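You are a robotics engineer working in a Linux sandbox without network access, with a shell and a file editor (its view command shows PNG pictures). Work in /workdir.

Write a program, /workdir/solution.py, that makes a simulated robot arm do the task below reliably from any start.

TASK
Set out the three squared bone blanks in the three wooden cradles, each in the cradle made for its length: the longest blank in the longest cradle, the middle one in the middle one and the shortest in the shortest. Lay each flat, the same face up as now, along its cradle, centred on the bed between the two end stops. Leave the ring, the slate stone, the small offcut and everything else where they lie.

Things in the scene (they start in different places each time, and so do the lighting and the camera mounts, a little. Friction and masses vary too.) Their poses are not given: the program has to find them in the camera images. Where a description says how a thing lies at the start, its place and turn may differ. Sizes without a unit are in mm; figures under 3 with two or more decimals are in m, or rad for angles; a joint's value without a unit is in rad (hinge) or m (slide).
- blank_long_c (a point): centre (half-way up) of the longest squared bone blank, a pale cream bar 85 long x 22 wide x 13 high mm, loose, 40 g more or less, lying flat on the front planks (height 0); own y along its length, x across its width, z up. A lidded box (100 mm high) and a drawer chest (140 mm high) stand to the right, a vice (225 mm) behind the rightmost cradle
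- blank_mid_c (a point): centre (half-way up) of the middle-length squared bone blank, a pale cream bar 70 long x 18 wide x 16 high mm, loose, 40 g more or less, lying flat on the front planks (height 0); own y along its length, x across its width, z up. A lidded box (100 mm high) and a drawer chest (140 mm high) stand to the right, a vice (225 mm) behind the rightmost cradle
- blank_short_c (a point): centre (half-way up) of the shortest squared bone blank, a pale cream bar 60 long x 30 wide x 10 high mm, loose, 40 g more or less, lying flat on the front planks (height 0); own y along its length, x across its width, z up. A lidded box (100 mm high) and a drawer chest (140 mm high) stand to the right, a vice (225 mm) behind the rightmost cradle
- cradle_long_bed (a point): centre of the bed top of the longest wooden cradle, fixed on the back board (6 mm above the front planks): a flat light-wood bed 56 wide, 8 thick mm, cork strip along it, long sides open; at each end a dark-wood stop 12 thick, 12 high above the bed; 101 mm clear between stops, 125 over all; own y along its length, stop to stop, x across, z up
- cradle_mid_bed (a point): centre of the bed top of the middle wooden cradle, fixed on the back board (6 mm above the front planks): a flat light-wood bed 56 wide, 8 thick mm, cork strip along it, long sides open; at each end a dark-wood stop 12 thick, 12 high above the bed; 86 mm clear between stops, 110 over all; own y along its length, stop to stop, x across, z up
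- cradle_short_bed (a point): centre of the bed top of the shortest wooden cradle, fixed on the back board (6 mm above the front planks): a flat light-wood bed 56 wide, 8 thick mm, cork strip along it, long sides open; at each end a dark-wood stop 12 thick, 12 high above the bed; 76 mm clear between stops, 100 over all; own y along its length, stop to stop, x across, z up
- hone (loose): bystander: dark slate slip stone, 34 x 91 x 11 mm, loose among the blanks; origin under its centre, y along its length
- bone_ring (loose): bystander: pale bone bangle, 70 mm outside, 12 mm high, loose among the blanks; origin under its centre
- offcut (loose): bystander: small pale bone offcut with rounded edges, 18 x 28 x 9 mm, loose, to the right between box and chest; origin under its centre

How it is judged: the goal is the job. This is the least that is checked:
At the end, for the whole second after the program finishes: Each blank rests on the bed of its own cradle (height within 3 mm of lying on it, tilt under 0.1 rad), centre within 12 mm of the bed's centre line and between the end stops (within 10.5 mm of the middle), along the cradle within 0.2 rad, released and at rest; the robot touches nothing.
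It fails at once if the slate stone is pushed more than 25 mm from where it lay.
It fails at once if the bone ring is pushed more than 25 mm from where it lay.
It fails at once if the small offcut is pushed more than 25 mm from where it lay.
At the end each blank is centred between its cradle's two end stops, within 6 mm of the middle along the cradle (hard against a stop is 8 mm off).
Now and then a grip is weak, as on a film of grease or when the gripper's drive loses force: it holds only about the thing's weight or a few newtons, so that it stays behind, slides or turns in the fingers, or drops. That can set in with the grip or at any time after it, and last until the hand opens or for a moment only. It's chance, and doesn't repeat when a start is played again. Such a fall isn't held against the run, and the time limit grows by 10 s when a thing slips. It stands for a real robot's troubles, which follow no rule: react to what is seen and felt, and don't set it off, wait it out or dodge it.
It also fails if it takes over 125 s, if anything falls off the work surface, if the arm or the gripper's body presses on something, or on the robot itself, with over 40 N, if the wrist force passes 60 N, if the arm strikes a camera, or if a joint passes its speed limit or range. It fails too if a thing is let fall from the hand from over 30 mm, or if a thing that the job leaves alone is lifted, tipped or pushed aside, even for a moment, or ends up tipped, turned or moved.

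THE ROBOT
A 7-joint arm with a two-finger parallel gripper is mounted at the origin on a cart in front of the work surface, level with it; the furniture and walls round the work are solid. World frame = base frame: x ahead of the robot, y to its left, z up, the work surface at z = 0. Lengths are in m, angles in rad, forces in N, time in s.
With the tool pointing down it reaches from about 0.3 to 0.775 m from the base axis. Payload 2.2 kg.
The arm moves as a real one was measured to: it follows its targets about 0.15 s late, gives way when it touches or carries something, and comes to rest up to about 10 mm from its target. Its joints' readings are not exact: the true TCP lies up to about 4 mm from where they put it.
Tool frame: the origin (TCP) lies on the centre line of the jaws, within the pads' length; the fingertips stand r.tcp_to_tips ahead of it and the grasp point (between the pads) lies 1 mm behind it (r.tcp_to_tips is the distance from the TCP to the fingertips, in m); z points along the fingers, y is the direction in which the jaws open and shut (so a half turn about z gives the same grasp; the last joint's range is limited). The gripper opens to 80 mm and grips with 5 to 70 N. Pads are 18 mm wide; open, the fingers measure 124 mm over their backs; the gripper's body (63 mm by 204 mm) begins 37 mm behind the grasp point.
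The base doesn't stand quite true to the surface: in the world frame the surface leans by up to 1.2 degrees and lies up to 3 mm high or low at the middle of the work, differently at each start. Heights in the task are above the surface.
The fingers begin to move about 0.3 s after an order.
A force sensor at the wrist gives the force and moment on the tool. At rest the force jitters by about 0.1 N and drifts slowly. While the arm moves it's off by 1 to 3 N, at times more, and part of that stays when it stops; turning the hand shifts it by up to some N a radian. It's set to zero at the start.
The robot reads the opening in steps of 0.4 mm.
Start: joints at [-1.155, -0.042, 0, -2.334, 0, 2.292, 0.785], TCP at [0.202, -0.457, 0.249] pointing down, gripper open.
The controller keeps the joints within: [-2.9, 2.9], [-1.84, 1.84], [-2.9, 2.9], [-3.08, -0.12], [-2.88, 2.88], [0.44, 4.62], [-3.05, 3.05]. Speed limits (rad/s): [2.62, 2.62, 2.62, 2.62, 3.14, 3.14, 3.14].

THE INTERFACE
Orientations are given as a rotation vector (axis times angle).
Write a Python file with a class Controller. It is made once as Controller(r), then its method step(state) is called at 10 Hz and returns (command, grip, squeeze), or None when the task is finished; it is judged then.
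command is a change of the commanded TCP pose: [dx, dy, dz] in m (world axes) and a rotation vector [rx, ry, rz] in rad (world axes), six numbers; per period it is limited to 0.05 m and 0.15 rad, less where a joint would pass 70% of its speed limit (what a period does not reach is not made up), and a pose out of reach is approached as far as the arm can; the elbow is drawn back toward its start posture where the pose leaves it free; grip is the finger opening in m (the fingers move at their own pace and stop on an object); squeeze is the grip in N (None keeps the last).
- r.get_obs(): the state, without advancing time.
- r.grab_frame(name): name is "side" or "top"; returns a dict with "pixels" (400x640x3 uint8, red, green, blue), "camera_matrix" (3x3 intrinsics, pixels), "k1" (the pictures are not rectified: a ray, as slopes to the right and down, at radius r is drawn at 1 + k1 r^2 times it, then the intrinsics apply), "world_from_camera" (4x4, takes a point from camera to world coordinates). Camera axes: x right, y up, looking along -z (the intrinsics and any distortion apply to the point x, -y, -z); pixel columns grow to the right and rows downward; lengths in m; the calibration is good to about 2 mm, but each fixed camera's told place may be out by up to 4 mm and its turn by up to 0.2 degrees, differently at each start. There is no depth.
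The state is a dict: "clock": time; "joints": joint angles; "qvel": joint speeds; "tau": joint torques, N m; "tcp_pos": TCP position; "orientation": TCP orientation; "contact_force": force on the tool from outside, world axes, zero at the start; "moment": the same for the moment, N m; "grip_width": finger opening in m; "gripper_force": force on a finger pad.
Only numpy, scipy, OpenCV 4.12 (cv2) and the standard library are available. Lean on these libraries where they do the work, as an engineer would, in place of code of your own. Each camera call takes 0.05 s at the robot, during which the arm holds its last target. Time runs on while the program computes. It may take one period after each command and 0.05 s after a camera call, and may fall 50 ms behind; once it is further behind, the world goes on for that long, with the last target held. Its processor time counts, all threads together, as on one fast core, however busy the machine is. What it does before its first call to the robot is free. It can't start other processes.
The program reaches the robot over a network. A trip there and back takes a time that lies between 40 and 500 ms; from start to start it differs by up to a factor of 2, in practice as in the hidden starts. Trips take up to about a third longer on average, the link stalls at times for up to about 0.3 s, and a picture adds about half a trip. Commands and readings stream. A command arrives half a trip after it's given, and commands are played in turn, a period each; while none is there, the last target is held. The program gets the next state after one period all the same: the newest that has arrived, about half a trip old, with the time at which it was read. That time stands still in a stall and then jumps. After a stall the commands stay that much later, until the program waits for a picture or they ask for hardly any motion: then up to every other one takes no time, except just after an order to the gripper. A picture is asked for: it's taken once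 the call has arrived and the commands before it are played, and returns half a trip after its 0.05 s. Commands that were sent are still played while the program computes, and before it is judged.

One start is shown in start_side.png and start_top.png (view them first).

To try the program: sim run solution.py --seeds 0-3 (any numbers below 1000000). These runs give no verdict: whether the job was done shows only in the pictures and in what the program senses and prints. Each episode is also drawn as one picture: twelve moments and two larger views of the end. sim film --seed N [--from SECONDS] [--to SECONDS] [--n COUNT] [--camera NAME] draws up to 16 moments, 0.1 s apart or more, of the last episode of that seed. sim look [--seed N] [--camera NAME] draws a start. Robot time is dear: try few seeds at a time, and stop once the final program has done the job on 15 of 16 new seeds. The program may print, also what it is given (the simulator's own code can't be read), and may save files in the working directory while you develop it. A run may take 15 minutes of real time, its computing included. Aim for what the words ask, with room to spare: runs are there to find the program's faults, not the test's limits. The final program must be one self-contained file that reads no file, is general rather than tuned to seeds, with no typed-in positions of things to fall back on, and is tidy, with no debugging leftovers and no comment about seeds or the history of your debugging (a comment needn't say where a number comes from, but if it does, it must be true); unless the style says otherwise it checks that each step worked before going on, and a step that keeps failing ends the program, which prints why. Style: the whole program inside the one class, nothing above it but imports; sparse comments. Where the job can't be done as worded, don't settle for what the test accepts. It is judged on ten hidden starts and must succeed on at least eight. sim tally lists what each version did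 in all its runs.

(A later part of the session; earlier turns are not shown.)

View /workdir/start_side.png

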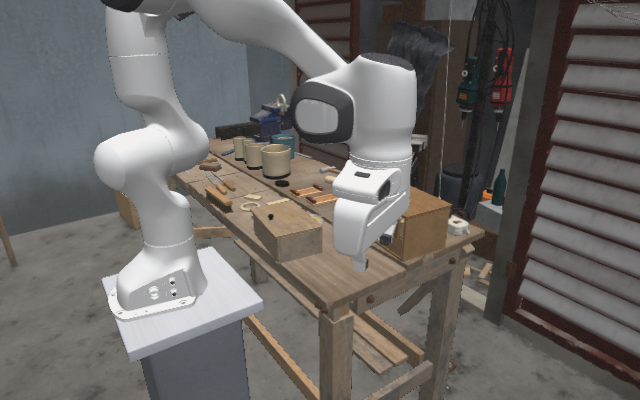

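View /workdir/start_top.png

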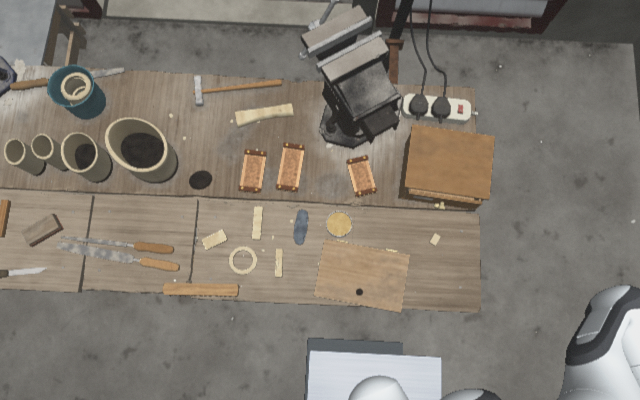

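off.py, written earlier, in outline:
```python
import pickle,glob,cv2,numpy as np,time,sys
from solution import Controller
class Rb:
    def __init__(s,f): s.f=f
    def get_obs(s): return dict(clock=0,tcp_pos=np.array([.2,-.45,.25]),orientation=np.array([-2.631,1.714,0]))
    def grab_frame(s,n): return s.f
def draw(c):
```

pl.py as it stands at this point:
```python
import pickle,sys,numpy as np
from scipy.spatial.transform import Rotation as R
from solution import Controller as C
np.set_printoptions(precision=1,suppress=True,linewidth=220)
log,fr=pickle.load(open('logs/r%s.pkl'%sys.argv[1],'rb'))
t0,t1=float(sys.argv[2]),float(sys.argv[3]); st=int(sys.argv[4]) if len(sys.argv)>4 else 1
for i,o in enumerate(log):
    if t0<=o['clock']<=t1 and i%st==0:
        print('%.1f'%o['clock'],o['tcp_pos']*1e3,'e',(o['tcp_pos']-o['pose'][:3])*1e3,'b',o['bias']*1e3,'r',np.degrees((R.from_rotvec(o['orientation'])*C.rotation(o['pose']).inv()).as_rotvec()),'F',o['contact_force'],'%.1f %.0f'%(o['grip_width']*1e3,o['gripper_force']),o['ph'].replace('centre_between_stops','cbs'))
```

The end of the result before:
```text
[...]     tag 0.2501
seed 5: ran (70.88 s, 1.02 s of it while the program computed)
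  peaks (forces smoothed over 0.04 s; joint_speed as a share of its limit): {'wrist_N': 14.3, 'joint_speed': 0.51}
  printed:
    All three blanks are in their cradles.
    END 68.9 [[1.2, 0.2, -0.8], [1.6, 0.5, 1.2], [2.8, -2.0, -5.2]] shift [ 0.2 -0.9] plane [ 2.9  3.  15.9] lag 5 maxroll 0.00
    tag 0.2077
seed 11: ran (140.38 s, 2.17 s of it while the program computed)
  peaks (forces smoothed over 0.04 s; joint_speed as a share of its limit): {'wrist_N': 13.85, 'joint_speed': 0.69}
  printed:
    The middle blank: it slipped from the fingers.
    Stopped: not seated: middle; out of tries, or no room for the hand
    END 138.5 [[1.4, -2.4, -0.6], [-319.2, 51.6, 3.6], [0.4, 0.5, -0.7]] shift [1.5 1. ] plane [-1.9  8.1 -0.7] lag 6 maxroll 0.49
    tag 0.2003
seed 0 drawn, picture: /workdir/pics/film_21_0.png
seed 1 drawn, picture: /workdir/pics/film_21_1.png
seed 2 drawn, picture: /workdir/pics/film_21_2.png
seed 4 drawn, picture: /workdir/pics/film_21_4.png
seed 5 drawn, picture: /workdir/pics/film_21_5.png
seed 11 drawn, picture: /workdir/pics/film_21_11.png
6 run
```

```bash
cd /workdir; cat > fr.py <<'E'
from off import *
out=[]
for tag in sys.argv[1:]:
    log,fs=pickle.load(open('logs/r%s.pkl'%tag,'rb')); c=Controller(Rb(fs[0])); ims=[]
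    for i,f in enumerate(fs):
        c.r.f=f; c.look()
        if i==0: c.find_cradles(); c.find_furniture()
        try: c.find_blanks()
        except RuntimeError as e: print(e)
        print(tag,i,np.array(c.scores),np.array(c.blanks).ravel() if all(b is not None for b in c.blanks) else '')
        v=cv2.resize(np.clip(c.plan_view(.014)*150,0,255).astype('u1'),None,fx=2,fy=2,interpolation=cv2.INTER_CUBIC)[...,::-1].copy()
        px=lambda p:np.round((((np.array(p)[...,:2]-c.VIEW_CORNER)/c.CELL+.5)*2-.5)[...,::-1]*16).astype('i4')
        for k,p in enumerate(c.blanks):
            if p is not None: cv2.polylines(v,[px(c.local(np.array([[1,1],[1,-1],[-1,-1],[-1,1]])*(c.SIZES[k,:2]/2+.004),np.array([0,0,-p[2]]))+p[:2])],True,[(255,0,0),(0,160,0),(0,0,255)][k],1,cv2.LINE_AA,4)
        ims.append(v[::-1,::-1][70:540,130:690])
    out+=ims
out+=[out[0]*0]*(-len(out)%4)
cv2.imwrite('a.png',np.vstack([np.hstack(out[i:i+4]) for i in range(0,len(out),4)]))
E
python3 fr.py 0.2127 0.2003
```

View /workdir/a.png

```text
0.2127 0 [0.925 0.726 0.885] [ 0.433  0.392 -1.562  0.37   0.269  0.301  0.352  0.344  1.295]
0.2127 1 [0.924 0.709 0.886] [ 0.433  0.392 -1.562  0.648  0.253  0.207  0.352  0.344  1.297]
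0.2127 2 [0.965 0.708 0.884] [ 0.595  0.107 -0.245  0.648  0.253  0.205  0.352  0.344  1.296]
0.2127 3 [0.965 0.787 0.87 ] [ 0.595  0.107 -0.245  0.248  0.02   0.322  0.342  0.348  1.304]
0.2127 4 [0.965 0.734 0.863] [ 0.595  0.107 -0.245  0.241  0.017  0.333  0.342  0.348  1.3  ]
0.2127 5 [0.965 0.731 0.866] [ 0.595  0.107 -0.246  0.242  0.018  0.335  0.342  0.348  1.304]
0.2127 6 [0.965 0.728 0.867] [ 0.595  0.107 -0.246  0.243  0.018  0.335  0.342  0.348  1.302]
0.2003 0 [0.944 0.821 0.886] [ 0.45   0.324  0.67   0.343  0.385  1.173  0.45   0.226 -0.238]
0.2003 1 [0.916 0.826 0.889] [ 0.592  0.339 -0.223  0.343  0.385  1.173  0.45   0.226 -0.24 ]
0.2003 2 [0.917 0.823 0.856] [ 0.592  0.339 -0.226  0.343  0.385  1.175  0.624  0.235 -0.19 ]
0.2003 3 [0.917 0.836 0.856] [ 0.592  0.339 -0.226  0.34   0.39   1.188  0.624  0.235 -0.19 ]
0.2003 4 [0.917 0.822 0.855] [ 0.592  0.339 -0.223  0.581  0.041  0.208  0.624  0.235 -0.192]
0.2003 5 [0.917 0.817 0.854] [ 0.592  0.339 -0.226  0.581  0.041  0.314  0.624  0.235 -0.191]
0.2003 6 [0.917 0.783 0.853] [ 0.592  0.339 -0.226  0.26   0.009  0.298  0.624  0.235 -0.192]
```

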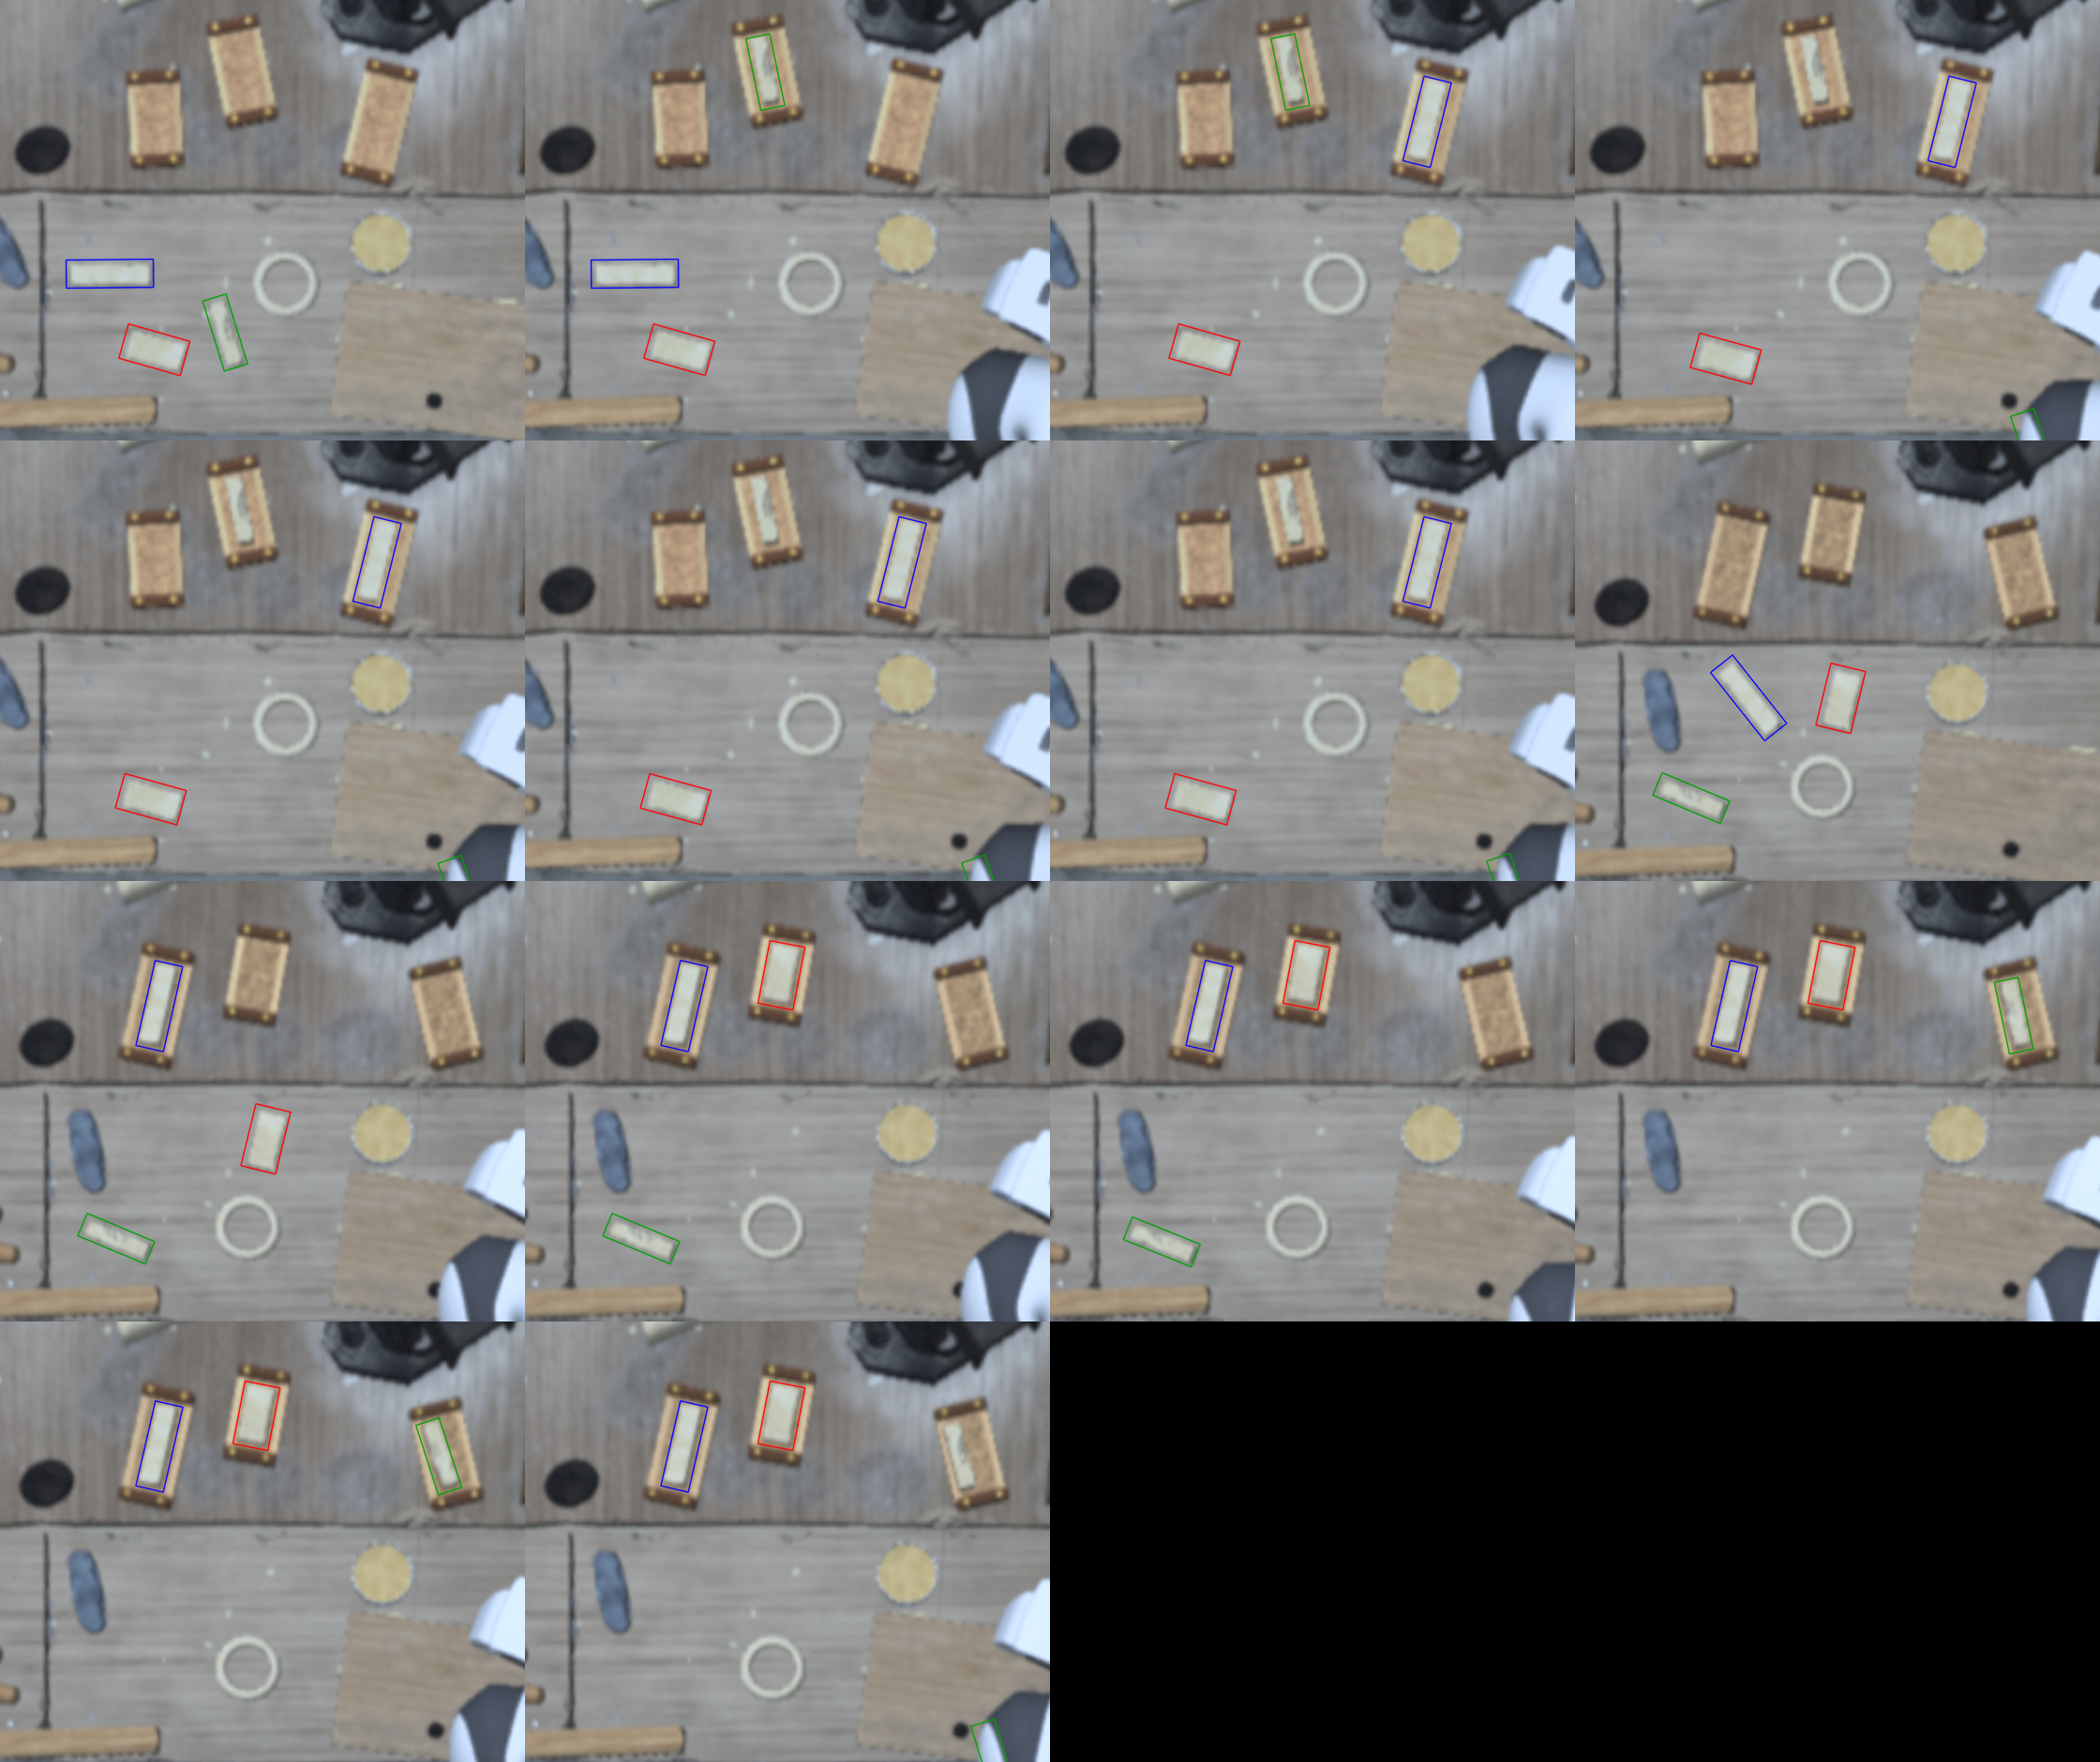

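```bash
cd /workdir; python3 pl.py 0.2127 50 57 2 | cut -c1-170; echo;  python3 pl.py 0.2003 50 60 3 | cut -c1-170;echo; python3 pl.py 0.2003 64 102 4 | cut -c1-170
```

```bash
cd /workdir; sim film --seed 2 --from 53 --to 56 --n 4 --camera side
```

```text
50.1 [370.  -42.  187.5] e [ 40.   18.  -12.5] b [ 4.4  3.2 -2.4] r [0.7 2.5 0.2] F [-0.8 -0.8 -0.4] 35.9 0 withdraw/wait
50.4 [341.3 -54.5 193.7] e [10.9 -1.8 -5.4] b [ 4.4  3.2 -2.4] r [0.8 1.1 0.5] F [-1.9 -1.3  1.3] 35.9 0 pick/travel
51.1 [335.6 -55.  196.1] e [  3.6 -38.8   1. ] b [ 4.4  3.2 -2.4] r [0.9 0.5 7.7] F [-0.9 -0.  -0.2] 35.9 0 pick/travel
51.3 [335.2 -49.9 195.3] e [  0.2 -99.6   7.5] b [ 4.4  3.2 -2.4] r [ 0.6  0.7 20.3] F [-0.2 -1.6 -0.2] 35.9 0 pick/travel
51.5 [335.4 -14.8 193.1] e [  -3.  -137.6   13.6] b [ 4.4  3.2 -2.4] r [ 0.2  1.1 29.4] F [-1.9 -0.9 -1.2] 49.5 0 pick/travel
51.7 [335.   56.1 189.3] e [  -6.7 -139.8   18. ] b [ 4.4  3.2 -2.4] r [-0.3  0.6 32.2] F [-1.   2.6  1.2] 51.8 0 pick/travel
51.9 [335.5 124.9 183.8] e [  -9.5 -144.1   20.6] b [ 4.4  3.2 -2.4] r [-0.9 -0.1 33.5] F [-0.6  1.2 -0.1] 52.2 0 pick/travel
52.1 [338.3 196.1 177.1] e [  -9.1 -124.2   19.6] b [ 4.4  3.2 -2.4] r [-0.8 -0.6 29. ] F [ 1.6 -0.6  0.6] 52.2 0 pick/travel
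52.3 [340.  266.2 169.5] e [ -8.4 -76.   25.2] b [ 4.4  3.2 -2.4] r [-0.3 -0.5 19. ] F [-1.9 -0.  -1.6] 52.2 0 pick/travel
52.5 [344.5 314.9 161.8] e [ -3.9 -27.3  42.6] b [ 4.4  3.2 -2.4] r [ 0.2 -0.3  8.3] F [-0.4  1.3 -0.1] 52.2 0 pick/travel
52.7 [345.9 332.9 148.2] e [-2.4 -9.3 64.8] b [ 4.4  3.2 -2.4] r [-0.   0.5  3.3] F [-2.2  1.2  0.3] 52.2 0 pick/travel
52.9 [347.9 331.3 120.5] e [ -0.5 -10.9  62.2] b [ 4.4  3.2 -2.4] r [-0.4  1.   1.6] F [ 0.3 -0.8  0.7] 52.2 0 pick/travel
53.1 [346.3 330.2  85.9] e [ -2.  -12.   38.4] b [ 4.4  3.2 -2.4] r [-0.4  1.2  1.3] F [-0.1  0.8  0.8] 52.2 0 pick/travel
53.3 [346.5 331.3  60.8] e [ -1.8 -10.9  13.3] b [ 4.4  3.2 -2.4] r [-0.3  1.4  1.3] F [-1.3  0.3 -0.6] 52.2 0 pick/steady/settle/wait
53.5 [348.5 333.2  47.4] e [ 0.1 -9.  -0.1] b [ 4.4  3.2 -2.4] r [-0.3  1.3  1.3] F [-0.8  0.7 -1. ] 52.2 0 pick/steady/settle/wait
53.7 [350.  334.2  47.2] e [ 1.6 -8.  -0.4] b [ 3.7  6.5 -2.2] r [-0.5  0.9  1.5] F [-0.4  0.9  0.2] 52.2 0 pick/steady/settle
53.9 [350.6 333.9  46.6] e [ 2.2 -8.3 -0.9] b [ 2.8  9.7 -1.8] r [-0.7  0.6  1.6] F [-1.2  0.6 -0.2] 52.2 0 pick/steady/settle
54.1 [350.  337.1  47. ] e [ 1.6 -5.1 -0.5] b [ 2.6  9.5 -1.7] r [-0.7  0.5  1.5] F [-1.   0.9  0.4] 52.2 0 pick/steady/settle
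54.3 [348.6 341.3  47.5] e [ 0.2 -0.9  6. ] b [ 2.9  9.2 -1.9] r [-0.6  0.4  1.3] F [-0.9  0.5 -0.2] 52.2 0 pick/lower/push
54.5 [348.9 340.7  46.9] e [ 0.5 -1.5 11.4] b [ 2.5 10.4 -1.9] r [-0.8  0.4  0.8] F [-1.2  0.9  0.2] 52.2 0 pick/lower/push
54.7 [349.1 339.5  44.8] e [ 0.7 -2.7 15.3] b [ 2.1 11.3 -1.9] r [-1.   0.4  0.6] F [-0.8  0.7 -0. ] 52.2 0 pick/lower/push
54.9 [347.  339.9  38.3] e [-1.4 -2.3 14.7] b [ 3.2 11.7 -1.9] r [-0.9  0.5  0.6] F [-1.4  0.3  0.1] 52.2 0 pick/lower/push
55.1 [346.6 340.8  32.2] e [-1.8 -1.4 13.1] b [ 3.8 12.1 -1.9] r [-0.9  0.5  0.6] F [-1.4  0.2  0.4] 52.2 0 pick/lower/push
55.3 [347.6 341.   27.1] e [-0.7 -1.2 10.8] b [ 3.5 12.4 -1.9] r [-0.9  0.5  0.6] F [-0.9  0.5  0.5] 52.2 0 pick/lower/push
55.5 [348.5 341.7  21.7] e [ 0.1 -0.5  8.1] b [ 3.5 12.5 -1.9] r [-0.8  0.6  0.6] F [-0.6  0.6 -0.1] 52.2 0 pick/lower/push
55.7 [348.9 342.4  19.6] e [0.5 0.2 8.9] b [ 3.4 12.3 -1.9] r [-0.8  0.5  0.6] F [-0.6  0.8  0.9] 52.2 0 pick/lower/push
55.9 [349.1 342.5  18.9] e [0.8 0.3 9.6] b [ 3.  12.2 -1.9] r [-0.8  0.5  0.6] F [-0.3  0.6  2.4] 52.2 1 pick/lower/push
56.1 [350.  342.7  17. ] e [ 1.6  0.5 -3.1] b [ 3.  12.2  2.1] r [-0.7  0.4  0.5] F [0.3 0.3 3.6] 52.2 1 pick/back_off/settle/wait
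56.3 [350.3 342.8  16.3] e [ 1.9  0.6 -3.8] b [ 3.  12.2  2.1] r [-0.7  0.4  0.5] F [0.6 0.4 3.8] 52.2 2 pick/back_off/settle/wait
56.5 [351.5 344.7  17.8] e [ 3.1  2.5 -2.4] b [ 1.8 11.2  3.1] r [-0.4  0.3  0.6] F [-0.2  1.   0.1] 52.2 0 pick/back_off/settle
56.7 [351.3 346.6  19.5] e [ 2.9  4.3 -0.7] b [0.6 9.2 3. ] r [-0.2  0.3  0.6] F [-1.1  0.8 -0.1] 52.2 0 pick/back_off/settle
56.9 [351.4 346.4  19.4] e [ 3.   4.2 -0.8] b [0.2 8.4 2.9] r [-0.2  0.3  0.6] F [-0.5  0.8 -0.2] 52.2 0 pick/back_off/settle

50.0 [335.3  -4.9 192.8] e [  -0.9 -130.7   11.6] b [ 4.6  2.5 -2.6] r [ 0.2  1.3 27.8] F [-1.3  0.9  0.9] 46.1 0 pick/travel
50.3 [333.2 103.5 187. ] e [  -6.7 -133.9   17. ] b [ 4.6  2.5 -2.6] r [-0.7  0.1 30.8] F [-0.4 -1.3  2.4] 46.1 0 pick/travel
50.6 [335.8 211.9 178.6] e [  -7.6 -129.6   19.1] b [ 4.6  2.5 -2.6] r [-0.6 -0.7 29.4] F [-0.4  1.2  1.5] 46.1 0 pick/travel
50.9 [338.8 313.7 168.7] e [ -6.1 -72.3  25. ] b [ 4.6  2.5 -2.6] r [ 0.2 -0.7 17.6] F [-0.6  2.2  0.5] 46.1 0 pick/travel
51.2 [343.  373.3 151.5] e [ -1.9 -12.7  53.2] b [ 4.6  2.5 -2.6] r [ 1.  -0.1  4.5] F [-0.2  2.5  0.3] 46.1 0 pick/travel
51.5 [344.4 372.2 112.3] e [ -0.4 -13.9  59.2] b [ 4.6  2.5 -2.6] r [-0.4  1.2  1.7] F [-1.   1.2  0.3] 46.1 0 pick/travel
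51.8 [343.  372.1  60.1] e [ -1.8 -13.9  18.4] b [ 4.6  2.5 -2.6] r [-0.4  1.5  1.5] F [ 0.5 -0.3 -0.2] 46.1 0 pick/steady/settle/wait
52.1 [345.7 374.8  41.2] e [  0.8 -11.3  -0.5] b [ 4.6  2.5 -2.6] r [-0.4  1.2  1.6] F [ 0.5  1.  -0.6] 46.1 0 pick/steady/settle/wait
52.4 [347.3 375.5  41. ] e [  2.5 -10.6  -0.7] b [ 3.1  9.2 -2.2] r [-0.7  0.7  1.8] F [ 0.6  0.8 -0.1] 46.1 0 pick/steady/settle
52.7 [346.6 379.8  41.8] e [ 1.8 -6.3  0.1] b [ 2.6 10.3 -2.2] r [-0.7  0.4  1.8] F [0.6 0.6 0.4] 46.1 0 pick/steady/settle
53.0 [345.  384.5  42.4] e [ 0.1 -1.6  6.7] b [ 2.8 11.3 -2.8] r [-0.6  0.3  1.4] F [-0.2  1.4  0. ] 46.1 0 pick/lower/push
53.3 [345.4 382.7  40.3] e [ 0.6 -3.4 13.6] b [ 2.1 13.  -2.8] r [-0.9  0.3  0.9] F [-0.   0.9  0.5] 46.1 0 pick/lower/push
53.6 [343.  384.   32.8] e [-1.9 -2.  15.1] b [ 3.7 13.7 -2.8] r [-1.   0.4  0.8] F [0.1 1.2 0. ] 46.1 0 pick/lower/push
53.9 [344.8 384.9  22.6] e [-0.  -1.2  9.3] b [ 3.1 14.2 -2.8] r [-0.9  0.5  0.8] F [ 0.7  0.9 -0. ] 46.1 0 pick/lower/push
54.2 [345.3 385.6  19.3] e [ 0.5 -0.5 10.2] b [ 3.2 14.3 -2.8] r [-0.9  0.5  0.8] F [0.5 0.8 0.4] 46.1 0 pick/lower/push
54.5 [344.4 386.1  13.6] e [-0.5  0.   8.7] b [ 3.5 14.2 -2.8] r [-0.9  0.6  0.8] F [0.5 1.2 0.3] 46.1 0 pick/lower/push
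54.8 [345.1 386.3  10.1] e [0.3 0.2 9.4] b [ 3.2 14.1 -2.8] r [-0.9  0.5  0.8] F [0.9 1.1 1.2] 46.1 0 pick/lower/push
55.1 [345.6 386.2   6.2] e [0.8 0.2 9.7] b [ 2.8 14.1 -2.8] r [-0.8  0.5  0.8] F [0.9 0.9 0.7] 46.1 0 pick/lower/push
55.4 [345.6 386.3   4.4] e [ 0.8  0.3 -2.5] b [ 2.6 14.   1.2] r [-0.8  0.5  0.7] F [-1.5 -1.6  9.3] 46.1 5 pick/back_off/settle/wait
55.7 [345.6 386.4   4.2] e [ 0.8  0.3 -2.6] b [ 2.6 14.   1.2] r [-0.9  0.5  0.6] F [-2.  -2.8 13.8] 46.1 7 pick/back_off/settle/wait
56.0 [347.  389.1   6. ] e [ 2.1  3.  -0.8] b [ 1.3 12.3  1.8] r [-0.5  0.4  0.8] F [0.4 0.8 0.2] 46.1 0 pick/back_off/settle
56.3 [346.7 389.4   6. ] e [ 1.9  3.3 -0.8] b [ 0.9 11.   2. ] r [-0.5  0.5  0.8] F [0.4 1.  0.1] 46.1 0 pick/back_off/settle
56.6 [347.  389.1   6. ] e [ 2.2  3.  -0.9] b [-0.4  9.4  2.6] r [-0.5  0.5  0.8] F [0.5 0.7 0.2] 46.1 0 pick/back_off/settle
56.9 [346.8 388.4   5.6] e [ 2.   2.4 -1.3] b [-1.2  8.5  3.1] r [-0.6  0.5  0.8] F [0.2 0.6 0.5] 46.1 0 pick/back_off/settle
57.2 [345.6 387.1   5.6] e [ 0.8  1.  -1.2] b [-1.3  8.3  3.4] r [-0.7  0.6  0.8] F [ 0.8  0.9 -0.2] 46.1 0 pick/wait_for_fingers/wait
57.5 [345.6 386.6   6.3] e [ 0.8  0.5 -0.5] b [-1.3  8.3  3.4] r [-0.7  0.6  0.8] F [ 0.7  1.5 -0.1] 46.1 0 pick/wait_for_fingers/wait
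57.8 [345.  386.3   6.4] e [ 0.2  0.3 -0.4] b [-1.3  8.3  3.4] r [-0.7  0.6  0.8] F [0.3 1.  0.1] 32.9 0 pick/wait_for_fingers/wait
58.1 [344.9 386.1   6.6] e [ 0.1  0.1 -2.5] b [-1.3  8.3  3.4] r [-0.7  0.6  0.8] F [0.2 1.1 0.2] 17.8 40 place/travel
58.4 [344.9 386.1   6.6] e [  0.1   0.1 -22.7] b [-1.3  8.3  3.4] r [-0.7  0.6  0.8] F [0.7 1.  0.4] 18.1 2 place/travel
58.7 [346.6 387.9  12.6] e [ -2.2   4.2 -37. ] b [-1.3  8.3  3.4] r [-0.3  0.2 -0.1] F [ 1.3  0.3 -0.7] 18.1 2 place/travel
59.0 [349.6 390.6  37.8] e [ -7.1  11.4 -26.4] b [-1.3  8.3  3.4] r [ 0.7 -0.7 -2. ] F [0.4 1.6 0.1] 0.4 0 withdraw/travel
59.3 [357.9 382.8  54.1] e [  1.2   3.6 -37.2] b [-1.3  8.3  3.4] r [ 0.3 -1.   0.1] F [1.1 1.8 0.6] 0.4 0 withdraw/travel
59.6 [362.1 382.5  71.3] e [  5.4   3.3 -52.2] b [-1.3  8.3  3.4] r [ 0.3 -1.1  0.8] F [0.2 0.9 0.1] 0.4 0 withdraw/travel
59.9 [363.5 382.5 103.9] e [  9.5  47.2 -52.5] b [-1.3  8.3  3.4] r [ 0.3 -1.2 -7.7] F [1.1 0.3 0.8] 0.4 0 withdraw/travel

64.1 [335.4 350.4 167.1] e [ -6.  -40.4  50.2] b [-1.3  8.3  3.4] r [ 0.9 -0.2 10.6] F [2.1 2.2 2. ] 46.1 0 pick/travel
64.5 [334.  384.8 131.8] e [-7.4 -5.9 79.6] b [-1.3  8.3  3.4] r [-0.1  1.2  2. ] F [-0.4  1.6  1. ] 46.1 0 pick/travel
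64.9 [333.6 383.1  63.5] e [-7.8 -7.7 22.7] b [-1.3  8.3  3.4] r [-0.3  1.5  1.5] F [-0.5  0.9  0.2] 46.1 0 pick/steady/settle/wait
65.3 [336.8 386.2  46.8] e [-4.6 -4.5  6. ] b [-1.3  8.3  3.4] r [-0.2  1.2  1.5] F [0.6 0.9 0.4] 46.1 0 pick/steady/settle/wait
65.7 [337.4 386.2  46.8] e [-4.  -4.6  6. ] b [ 2.2 12.2 -1.9] r [-0.4  1.   1.7] F [0.3 1.  0.1] 46.1 0 pick/steady/settle
66.1 [340.  388.3  44.4] e [-1.4 -2.4  3.6] b [ 2.3 13.  -3.4] r [-0.6  0.8  1.7] F [0.1 0.9 0.1] 46.1 0 pick/steady/settle
66.5 [340.6 389.2  42.6] e [-0.8 -1.6 10.7] b [ 2.9 13.9 -3.8] r [-0.7  0.7  1.9] F [-0.   0.8  0.1] 46.1 0 pick/lower/push
66.9 [340.9 389.7  35.2] e [-0.5 -1.1 15.4] b [ 3.1 14.4 -3.8] r [-0.8  0.6  1.8] F [0.4 0.5 0.2] 46.1 0 pick/lower/push
67.3 [340.8 390.3  23. ] e [-0.6 -0.5 12. ] b [ 3.4 14.6 -3.8] r [-0.8  0.7  1.7] F [0.7 1.2 0. ] 46.1 0 pick/lower/push
67.7 [342.7 391.2  14.2] e [1.3 0.5 8.8] b [ 2.6 14.3 -3.8] r [-0.7  0.6  1.4] F [1.  0.6 2.2] 46.1 1 pick/lower/push
68.1 [343.5 391.5  12. ] e [ 2.1  0.7 -3.6] b [ 2.3 14.2  0.2] r [-0.6  0.5  1.2] F [2.4 0.6 5.8] 46.1 2 pick/back_off/settle/wait
68.5 [343.6 394.6  13.1] e [ 2.2  3.8 -2.5] b [ 1.4 12.7  1.2] r [-0.4  0.3  1.1] F [0.7 0.8 0.4] 46.1 0 pick/back_off/settle
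68.9 [343.9 394.4  13.1] e [ 2.5  3.6 -2.4] b [ 0.1 10.8  2.5] r [-0.4  0.3  0.9] F [0.3 1.  0.2] 46.1 0 pick/back_off/settle
69.3 [343.8 394.3  14. ] e [ 2.4  3.5 -1.5] b [-1.4  8.6  3.3] r [-0.3  0.3  0.8] F [0.4 1.1 0.4] 46.1 0 pick/back_off/settle
69.7 [342.8 392.5  14.7] e [ 1.4  1.7 -0.8] b [-1.7  8.3  3.7] r [-0.4  0.3  0.8] F [ 0.5  1.2 -0. ] 46.1 0 pick/wait_for_fingers/wait
70.1 [342.3 391.5  15.6] e [0.9 0.8 0.1] b [-1.7  8.3  3.7] r [-0.4  0.3  0.8] F [1.2 1.1 0.2] 46.1 0 pick/wait_for_fingers/wait
70.5 [341.6 391.3  15.3] e [ 0.2  0.5 -0.2] b [-1.7  8.3  3.7] r [-0.5  0.4  0.8] F [0.4 1.  0.4] 20.4 0 pick/wait_for_fingers/wait
70.9 [341.7 391.3  15.3] e [  0.3   0.5 -14.7] b [-1.7  8.3  3.7] r [-0.5  0.4  0.8] F [ 0.6  0.9 -0.1] 17.4 40 place/travel
71.3 [344.9 394.6  29.4] e [  0.7   7.1 -22.6] b [-1.7  8.3  3.7] r [ 0.5 -0.4 -3.6] F [-1.   1.6 -1. ] 17.4 40 place/travel
71.7 [346.1 390.6  52.8] e [-14.1  21.9   0.1] b [-1.7  8.3  3.7] r [  0.6  -0.6 -23.8] F [-0.5  0.8  0.8] 17.4 40 place/travel
72.1 [364.3 368.5  51.6] e [-14.7  21.8  -2. ] b [-1.7  8.3  3.7] r [  0.4  -0.3 -30. ] F [ 1.5  0.7 -0.7] 17.4 40 place/travel
72.5 [383.1 347.1  52.5] e [-14.6  22.5  -2.1] b [-1.7  8.3  3.7] r [  0.7  -0.1 -30.3] F [-0.8  1.5 -0.2] 17.4 40 place/travel
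72.9 [401.4 324.8  54.2] e [-16.8  25.4  -1.2] b [-1.7  8.3  3.7] r [  1.2  -0.2 -28.8] F [-1.4  1.2  0.4] 17.4 40 place/travel
73.3 [420.7 296.2  55.1] e [-40.5  62.6  -1.5] b [-1.7  8.3  3.7] r [  7.    0.8 -10.3] F [-1.5  0.8 -1.1] 17.4 40 place/travel
73.7 [464.4 226.   56.3] e [-49.9  77.   -1.5] b [-1.7  8.3  3.7] r [10.1  2.2 -0.8] F [-2.2  0.3  0.9] 17.4 40 place/travel
74.1 [512.3 140.7  65.3] e [-52.7  72.    6.2] b [-1.7  8.3  3.7] r [10.3  2.1 -0.3] F [-1.   1.2 -1.5] 17.4 40 place/travel
74.5 [560.2  62.2  64.9] e [-20.7  19.    5.4] b [-1.7  8.3  3.7] r [ 4.8  0.8 -0.3] F [-0.2  0.1  0.5] 17.4 40 place/steady/settle/wait
74.9 [575.   45.6  63.4] e [-6.   2.3  3.9] b [0.7 7.3 2.1] r [2.1 0.2 0.1] F [-1.   1.4 -0.3] 17.4 40 place/steady/settle
75.3 [576.8  43.7  63.6] e [-4.1  0.5  4.1] b [ 3.9  6.4 -0.9] r [1.5 0.2 0.3] F [-0.8  1.4 -0.2] 17.4 40 place/steady/settle
75.7 [580.2  42.5  60.3] e [-0.8 -0.8  6.9] b [ 4.6  7.2 -1.4] r [1.1 0.2 0.5] F [-0.7  1.1 -0.6] 17.4 40 place/seat/lower/push
76.1 [579.5  42.   54.1] e [-1.4 -1.3 12.6] b [ 5.3  8.  -1.4] r [0.5 0.6 0.7] F [-1.   1.1  0.6] 17.4 40 place/seat/lower/push
76.5 [580.2  41.6  44.7] e [-0.7 -1.6  9.1] b [ 6.1  9.2 -1.4] r [-0.2  1.1  0.9] F [-1.5  1.1  3.7] 17.4 40 place/seat/lower/push
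76.9 [581.5  43.2  37.6] e [ 0.6 -0.1 -6.4] b [6.1 9.2 2.6] r [-0.3  1.2  0.8] F [-0.3  1.1 -0.7] 17.4 40 place/seat/back_off/settle/wait
77.3 [587.1  43.5  43.8] e [ 6.2  0.2 -0.2] b [2.3 9.1 3.1] r [-0.3  0.5  0.6] F [-0.8  0.9 -0. ] 17.4 40 place/seat/back_off/settle
77.7 [585.8  43.6  43.6] e [ 4.8  0.4 -0.4] b [-1.2  8.7  3.1] r [-0.5  0.6  0.7] F [-0.7  1.3 -0.3] 17.4 40 place/seat/back_off/settle
78.1 [582.3  42.9  43.1] e [-5.4 -2.  -0.9] b [-2.1  8.9  3.8] r [-0.8  0.9  0.7] F [-0.8  1.1 -0.5] 17.4 40 place/seat/settle/wait
78.5 [584.3  44.6  45.5] e [-3.5 -0.3  1.5] b [0.3 9.2 2.9] r [-0.4  0.7  0.5] F [-0.9  1.7 -0.3] 17.4 40 place/seat/settle
78.9 [585.3  44.9  46.3] e [-2.4  0.1  2.3] b [2.  9.1 1.5] r [-0.2  0.7  0.5] F [-1.1  1.5 -0.4] 17.4 40 place/seat/settle
79.3 [585.7  44.9  46.6] e [-2.1  0.1  2.6] b [ 3.5  9.1 -0.3] r [-0.1  0.7  0.5] F [-0.9  1.4 -0.3] 17.4 40 place/seat/settle
79.7 [585.8  44.9  46.8] e [-1.9  0.   2.8] b [ 5.   9.1 -2.4] r [-0.   0.8  0.4] F [-1.1  1.2 -0.4] 17.4 40 place/seat/settle
80.1 [586.7  44.8  45. ] e [-1.  -0.1  7. ] b [ 5.8  9.1 -3.1] r [-0.1  0.9  0.3] F [-0.9  1.2 -0.1] 17.4 40 place/seat/lower/push
80.5 [586.3  44.6  39.2] e [-1.4 -0.3  6.8] b [ 6.7  9.3 -3.1] r [-0.2  1.2  0.3] F [-0.8  1.4  0.4] 17.4 40 place/seat/lower/push
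80.9 [588.   44.5  36.2] e [ 0.3 -0.3  8. ] b [ 6.5  9.6 -3.1] r [-0.3  1.1  0.3] F [-2.1  1.1  3.2] 17.4 40 place/seat/lower/push
81.3 [588.3  44.5  35.7] e [ 0.6 -0.4 -4. ] b [6.5 9.6 0.9] r [-0.4  1.1  0.3] F [-2.5  1.1  6.5] 17.4 40 place/seat/back_off/settle/wait
81.7 [591.5  45.   38.2] e [ 3.7  0.2 -1.6] b [4.6 9.6 2.3] r [-0.4  0.8  0.4] F [-0.7  1.7  0.3] 17.4 40 place/seat/back_off/settle
82.1 [592.6  45.5  39.4] e [ 4.8  0.6 -0.4] b [1.2 9.1 2.4] r [-0.4  0.7  0.5] F [-1.1  1.5 -0.2] 17.4 40 place/seat/back_off/settle
82.5 [591.   45.1  38.8] e [ 3.3  0.2 -1. ] b [-1.4  8.9  2.9] r [-0.6  0.9  0.5] F [-0.6  1.  -0.4] 17.4 40 place/seat/back_off/settle
82.9 [588.5  44.6  38.8] e [ 5.4  0.9 -1. ] b [-1.8  9.2  3.9] r [-0.8  1.   0.6] F [-0.8  1.3 -0.4] 17.4 40 place/seat/push
83.3 [583.5  43.8  39.9] e [5.1 1.1 0.1] b [-1.8  9.3  3.8] r [-0.8  1.3  0.5] F [-0.6  1.7 -0.8] 17.4 40 place/seat/push
83.7 [581.1  43.5  40.4] e [6.2 1.7 0.6] b [-1.8  9.1  3.4] r [-0.6  1.1  0.7] F [ 2.3  1.6 -0.9] 17.4 40 place/seat/push
84.1 [581.4  43.8  41.1] e [-7.5 -1.4  1.4] b [ 2.1 10.   3.4] r [-0.3  0.8  0.9] F [-1.7  0.8 -1.2] 17.4 40 place/seat/back_off/settle/wait
84.5 [588.6  46.5  45.9] e [-0.3  1.4  6.2] b [ 2.6  9.  -1.7] r [-0.  -0.   0.9] F [-0.8  1.5 -0.1] 17.4 40 place/seat/back_off/settle
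84.9 [586.6  45.4  41.4] e [-2.3  0.3  1.6] b [ 4.5  8.7 -3.3] r [-0.2  0.4  0.8] F [-1.   1.2 -0.3] 17.4 40 place/seat/back_off/settle
85.3 [588.2  45.8  40.3] e [-0.7  0.7  0.5] b [ 5.   8.4 -3.8] r [-0.2  0.3  0.8] F [-0.9  1.6 -0.1] 17.4 40 place/let_go/wait_for_fingers/wait
85.7 [588.7  45.9  39.7] e [-0.2  0.8 -0.1] b [ 5.   8.4 -3.8] r [-0.2  0.3  0.7] F [-0.9  1.5  0.1] 18.9 0 place/let_go/wait_for_fingers/wait
86.1 [588.9  46.1  39.8] e [ 0.5 -0.9 -3.5] b [ 5.   8.4 -3.8] r [-0.2  0.3  0.7] F [-1.2  1.5 -0.4] 37.8 0 withdraw/travel
86.5 [590.5  46.7  40.9] e [  5.6 -14.9 -34.6] b [ 5.   8.4 -3.8] r [-0.1  0.2  0.8] F [-1.2  0.  -0.4] 38.2 0 withdraw/travel
86.9 [597.5  62.   68.1] e [ 19.3   1.6 -64. ] b [ 5.   8.4 -3.8] r [-0.8 -1.   2.2] F [-1.8  1.  -0.1] 38.2 0 withdraw/travel
87.3 [594.4  60.3 123.9] e [105.3  43.1 -48. ] b [ 5.   8.4 -3.8] r [-10.6  -1.7  14.3] F [-1.1  1.  -0.9] 38.2 0 withdraw/travel
87.7 [510.2  10.7 162.2] e [142.   52.2 -31.1] b [ 5.   8.4 -3.8] r [-15.7   4.1  20.6] F [-2.2 -0.  -1.3] 38.2 0 withdraw/travel
88.1 [380.8 -52.3 184.6] e [ 50.8   7.7 -15.4] b [ 5.   8.4 -3.8] r [-6.1  5.6  9.3] F [-1.4  1.3  0.3] 38.2 0 withdraw/wait
89.0 [333.4 -60.4 196.8] e [-16.5  -9.8   0.2] b [ 5.   8.4 -3.8] r [-0.2  1.4 -0.4] F [-0.5  1.2  0.6] 38.2 0 pick/travel
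89.4 [353.8 -47.2 200.1] e [-109.1  -49.8   22.6] b [ 5.   8.4 -3.8] r [  0.3  -0.6 -14.2] F [-1.5  0.9  0.9] 44.2 0 pick/travel
89.8 [462.3   5.2 190.1] e [-113.5  -50.6   31.8] b [ 5.   8.4 -3.8] r [  0.6  -1.3 -15.9] F [0.5 0.3 0.9] 79.0 0 pick/travel
90.2 [577.1  58.7 155.1] e [-18.6  -6.5  39.3] b [ 5.   8.4 -3.8] r [-0.9 -1.7 -3. ] F [ 0.2 -0.   0.1] 80.1 0 pick/travel
90.6 [591.1  63.2 110.1] e [-4.7 -2.  49.1] b [ 5.   8.4 -3.8] r [-1.2  1.1  0.7] F [-1.3 -1.1  1.7] 80.1 0 pick/travel
91.0 [592.2  63.5  57. ] e [-3.6 -1.6 -0.1] b [ 5.   8.4 -3.8] r [-1.2  1.3  0.9] F [-1.4  1.1 -0.4] 80.1 0 pick/steady/settle/wait
91.4 [595.1  64.7  55.8] e [-0.7 -0.5  4.6] b [ 5.6  8.9 -3.3] r [-0.6  1.1  0.7] F [-0.6  0.8  0.1] 80.1 0 pick/lower/push
91.8 [594.   66.   52.2] e [-1.8  0.8 13.1] b [ 6.5  8.2 -3.3] r [-0.2  1.3  0.6] F [0.1 0.7 0.5] 80.1 0 pick/lower/push
92.2 [594.3  65.3  39.4] e [-1.5  0.1 10.6] b [ 7.5  8.3 -3.3] r [0.  1.3 0.6] F [-0.6  0.9  0.5] 80.1 0 pick/lower/push
92.6 [595.6  65.3  29.1] e [-0.2  0.1  5.9] b [ 7.7  8.1 -3.3] r [0.  1.3 0.9] F [-0.8  0.6  0.6] 80.1 0 pick/lower/push
93.0 [595.9  65.1  24.2] e [ 0.1 -0.1  6.6] b [ 7.6  8.2 -3.3] r [0.1 1.4 1.1] F [-0.8  0.8  0.2] 80.1 0 pick/lower/push
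93.4 [595.8  65.1  23.1] e [ 0.1 -0.1 -2.6] b [7.6 8.2 0.7] r [0.  1.4 1.2] F [-4.8  0.8  7.8] 80.1 4 pick/back_off/settle/wait
93.8 [600.3  65.4  26.1] e [4.5 0.3 0.4] b [4.7 8.  0.4] r [0.1 0.9 1.4] F [-1.3  0.8  0.3] 80.1 0 pick/back_off/settle
94.2 [600.   65.5  25.9] e [4.2 0.3 0.2] b [2.7 7.9 0.3] r [0.1 0.9 1.5] F [-0.7  0.9  0.5] 80.1 0 pick/back_off/settle
94.6 [598.4  65.3  24.7] e [ 2.6  0.2 -1. ] b [1.  7.8 1. ] r [0.1 1.1 1.6] F [-0.8  0.8  0.5] 80.1 0 pick/back_off/settle
95.0 [597.4  65.3  24. ] e [ 1.6  0.1 -1.7] b [0.6 7.8 1.5] r [0.1 1.2 1.6] F [-0.9  0.8  0.4] 80.1 0 pick/wait_for_fingers/wait
95.4 [597.3  65.3  23.9] e [ 1.5  0.1 -1.8] b [0.6 7.8 1.5] r [0.1 1.2 1.6] F [-0.7  0.9  0.5] 76.7 0 pick/wait_for_fingers/wait
95.8 [597.3  65.2  23.9] e [ 1.5  0.  -1.8] b [0.6 7.8 1.5] r [0.1 1.2 1.6] F [-0.8  0.8  0.7] 36.7 0 pick/wait_for_fingers/wait
96.2 [597.2  65.3  23.9] e [ 1.5  0.1 -7.8] b [0.6 7.8 1.5] r [0.1 1.3 1.6] F [-0.5  0.8  0. ] 17.8 40 place/travel
96.6 [599.7  65.6  29.8] e [  3.6  -4.3 -24. ] b [0.6 7.8 1.5] r [0.1 0.7 1.5] F [-0.2  0.8 -0.7] 17.8 40 place/travel
97.0 [602.5  72.2  52.3] e [  2.9 -35.5  -4.5] b [0.6 7.8 1.5] r [3.7 0.2 0.5] F [-1.2  0.6  0.7] 17.8 40 place/travel
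97.4 [598.4 112.1  56.3] e [-2.1 53.4 -1.6] b [0.6 7.8 1.5] r [16.3  3.5  1.6] F [-1.1  1.   0.4] 17.8 40 place/travel
97.8 [599.4  56.6  59. ] e [-1.2 11.4  1. ] b [0.6 7.8 1.5] r [5.1 1.9 1.3] F [-1.5  0.1  1.1] 17.8 40 place/steady/settle/wait
98.2 [599.4  47.6  60.8] e [-1.1  2.4  2.7] b [1.1 6.8 0.5] r [1.5 1.  1.4] F [-1.1  1.  -0.3] 17.8 40 place/steady/settle
98.6 [599.4  46.3  60.4] e [-1.2  1.1  5.3] b [ 1.7  6.5 -0.8] r [1.3 1.  1.3] F [-1.1  0.9 -0. ] 17.8 40 place/seat/lower/push
99.0 [597.8  45.2  56.7] e [-2.7 -0.1 13.6] b [ 3.3  6.1 -0.8] r [1.1 1.3 1.2] F [-0.7  1.4 -0.2] 17.8 40 place/seat/lower/push
99.4 [596.   43.6  45.5] e [-4.5 -1.6 11.2] b [ 6.6  7.4 -0.8] r [0.6 1.9 1. ] F [-1.1  1.2 -0.2] 17.8 40 place/seat/lower/push
99.8 [599.7  43.8  37. ] e [-0.9 -1.5  8.3] b [ 7.   8.3 -0.8] r [0.2 2.  0.9] F [-0.5  1.2 -0.2] 17.8 40 place/seat/lower/push
100.2 [600.2  44.   31.9] e [-0.3 -1.3  8.8] b [ 7.3  9.1 -0.8] r [0.1 2.  0.9] F [-0.7  0.8 -0.3] 17.8 40 place/seat/lower/push
100.6 [600.4  44.2  30.1] e [-0.1 -1.  -4. ] b [7.2 9.2 3.2] r [0.1 2.  0.9] F [-3.5  0.5  4.2] 17.8 43 place/seat/back_off/settle/wait
101.0 [606.6  46.3  34.8] e [6.  1.  0.6] b [4.8 8.8 2.9] r [0.3 1.2 1.1] F [-0.8  1.1 -0.2] 17.8 40 place/seat/back_off/settle
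101.4 [606.   46.1  34.4] e [5.5 0.9 0.2] b [1.9 8.4 2.7] r [0.2 1.3 1.1] F [-1.1  1.3  0. ] 17.8 40 place/seat/back_off/settle
101.8 [604.   45.3  33. ] e [ 3.4  0.1 -1.2] b [-0.6  8.3  3.6] r [0.1 1.5 1.1] F [-0.5  1.1 -0.4] 17.8 40 place/seat/back_off/settle
```

```text
picture: /workdir/pics/part_0_2.png
```

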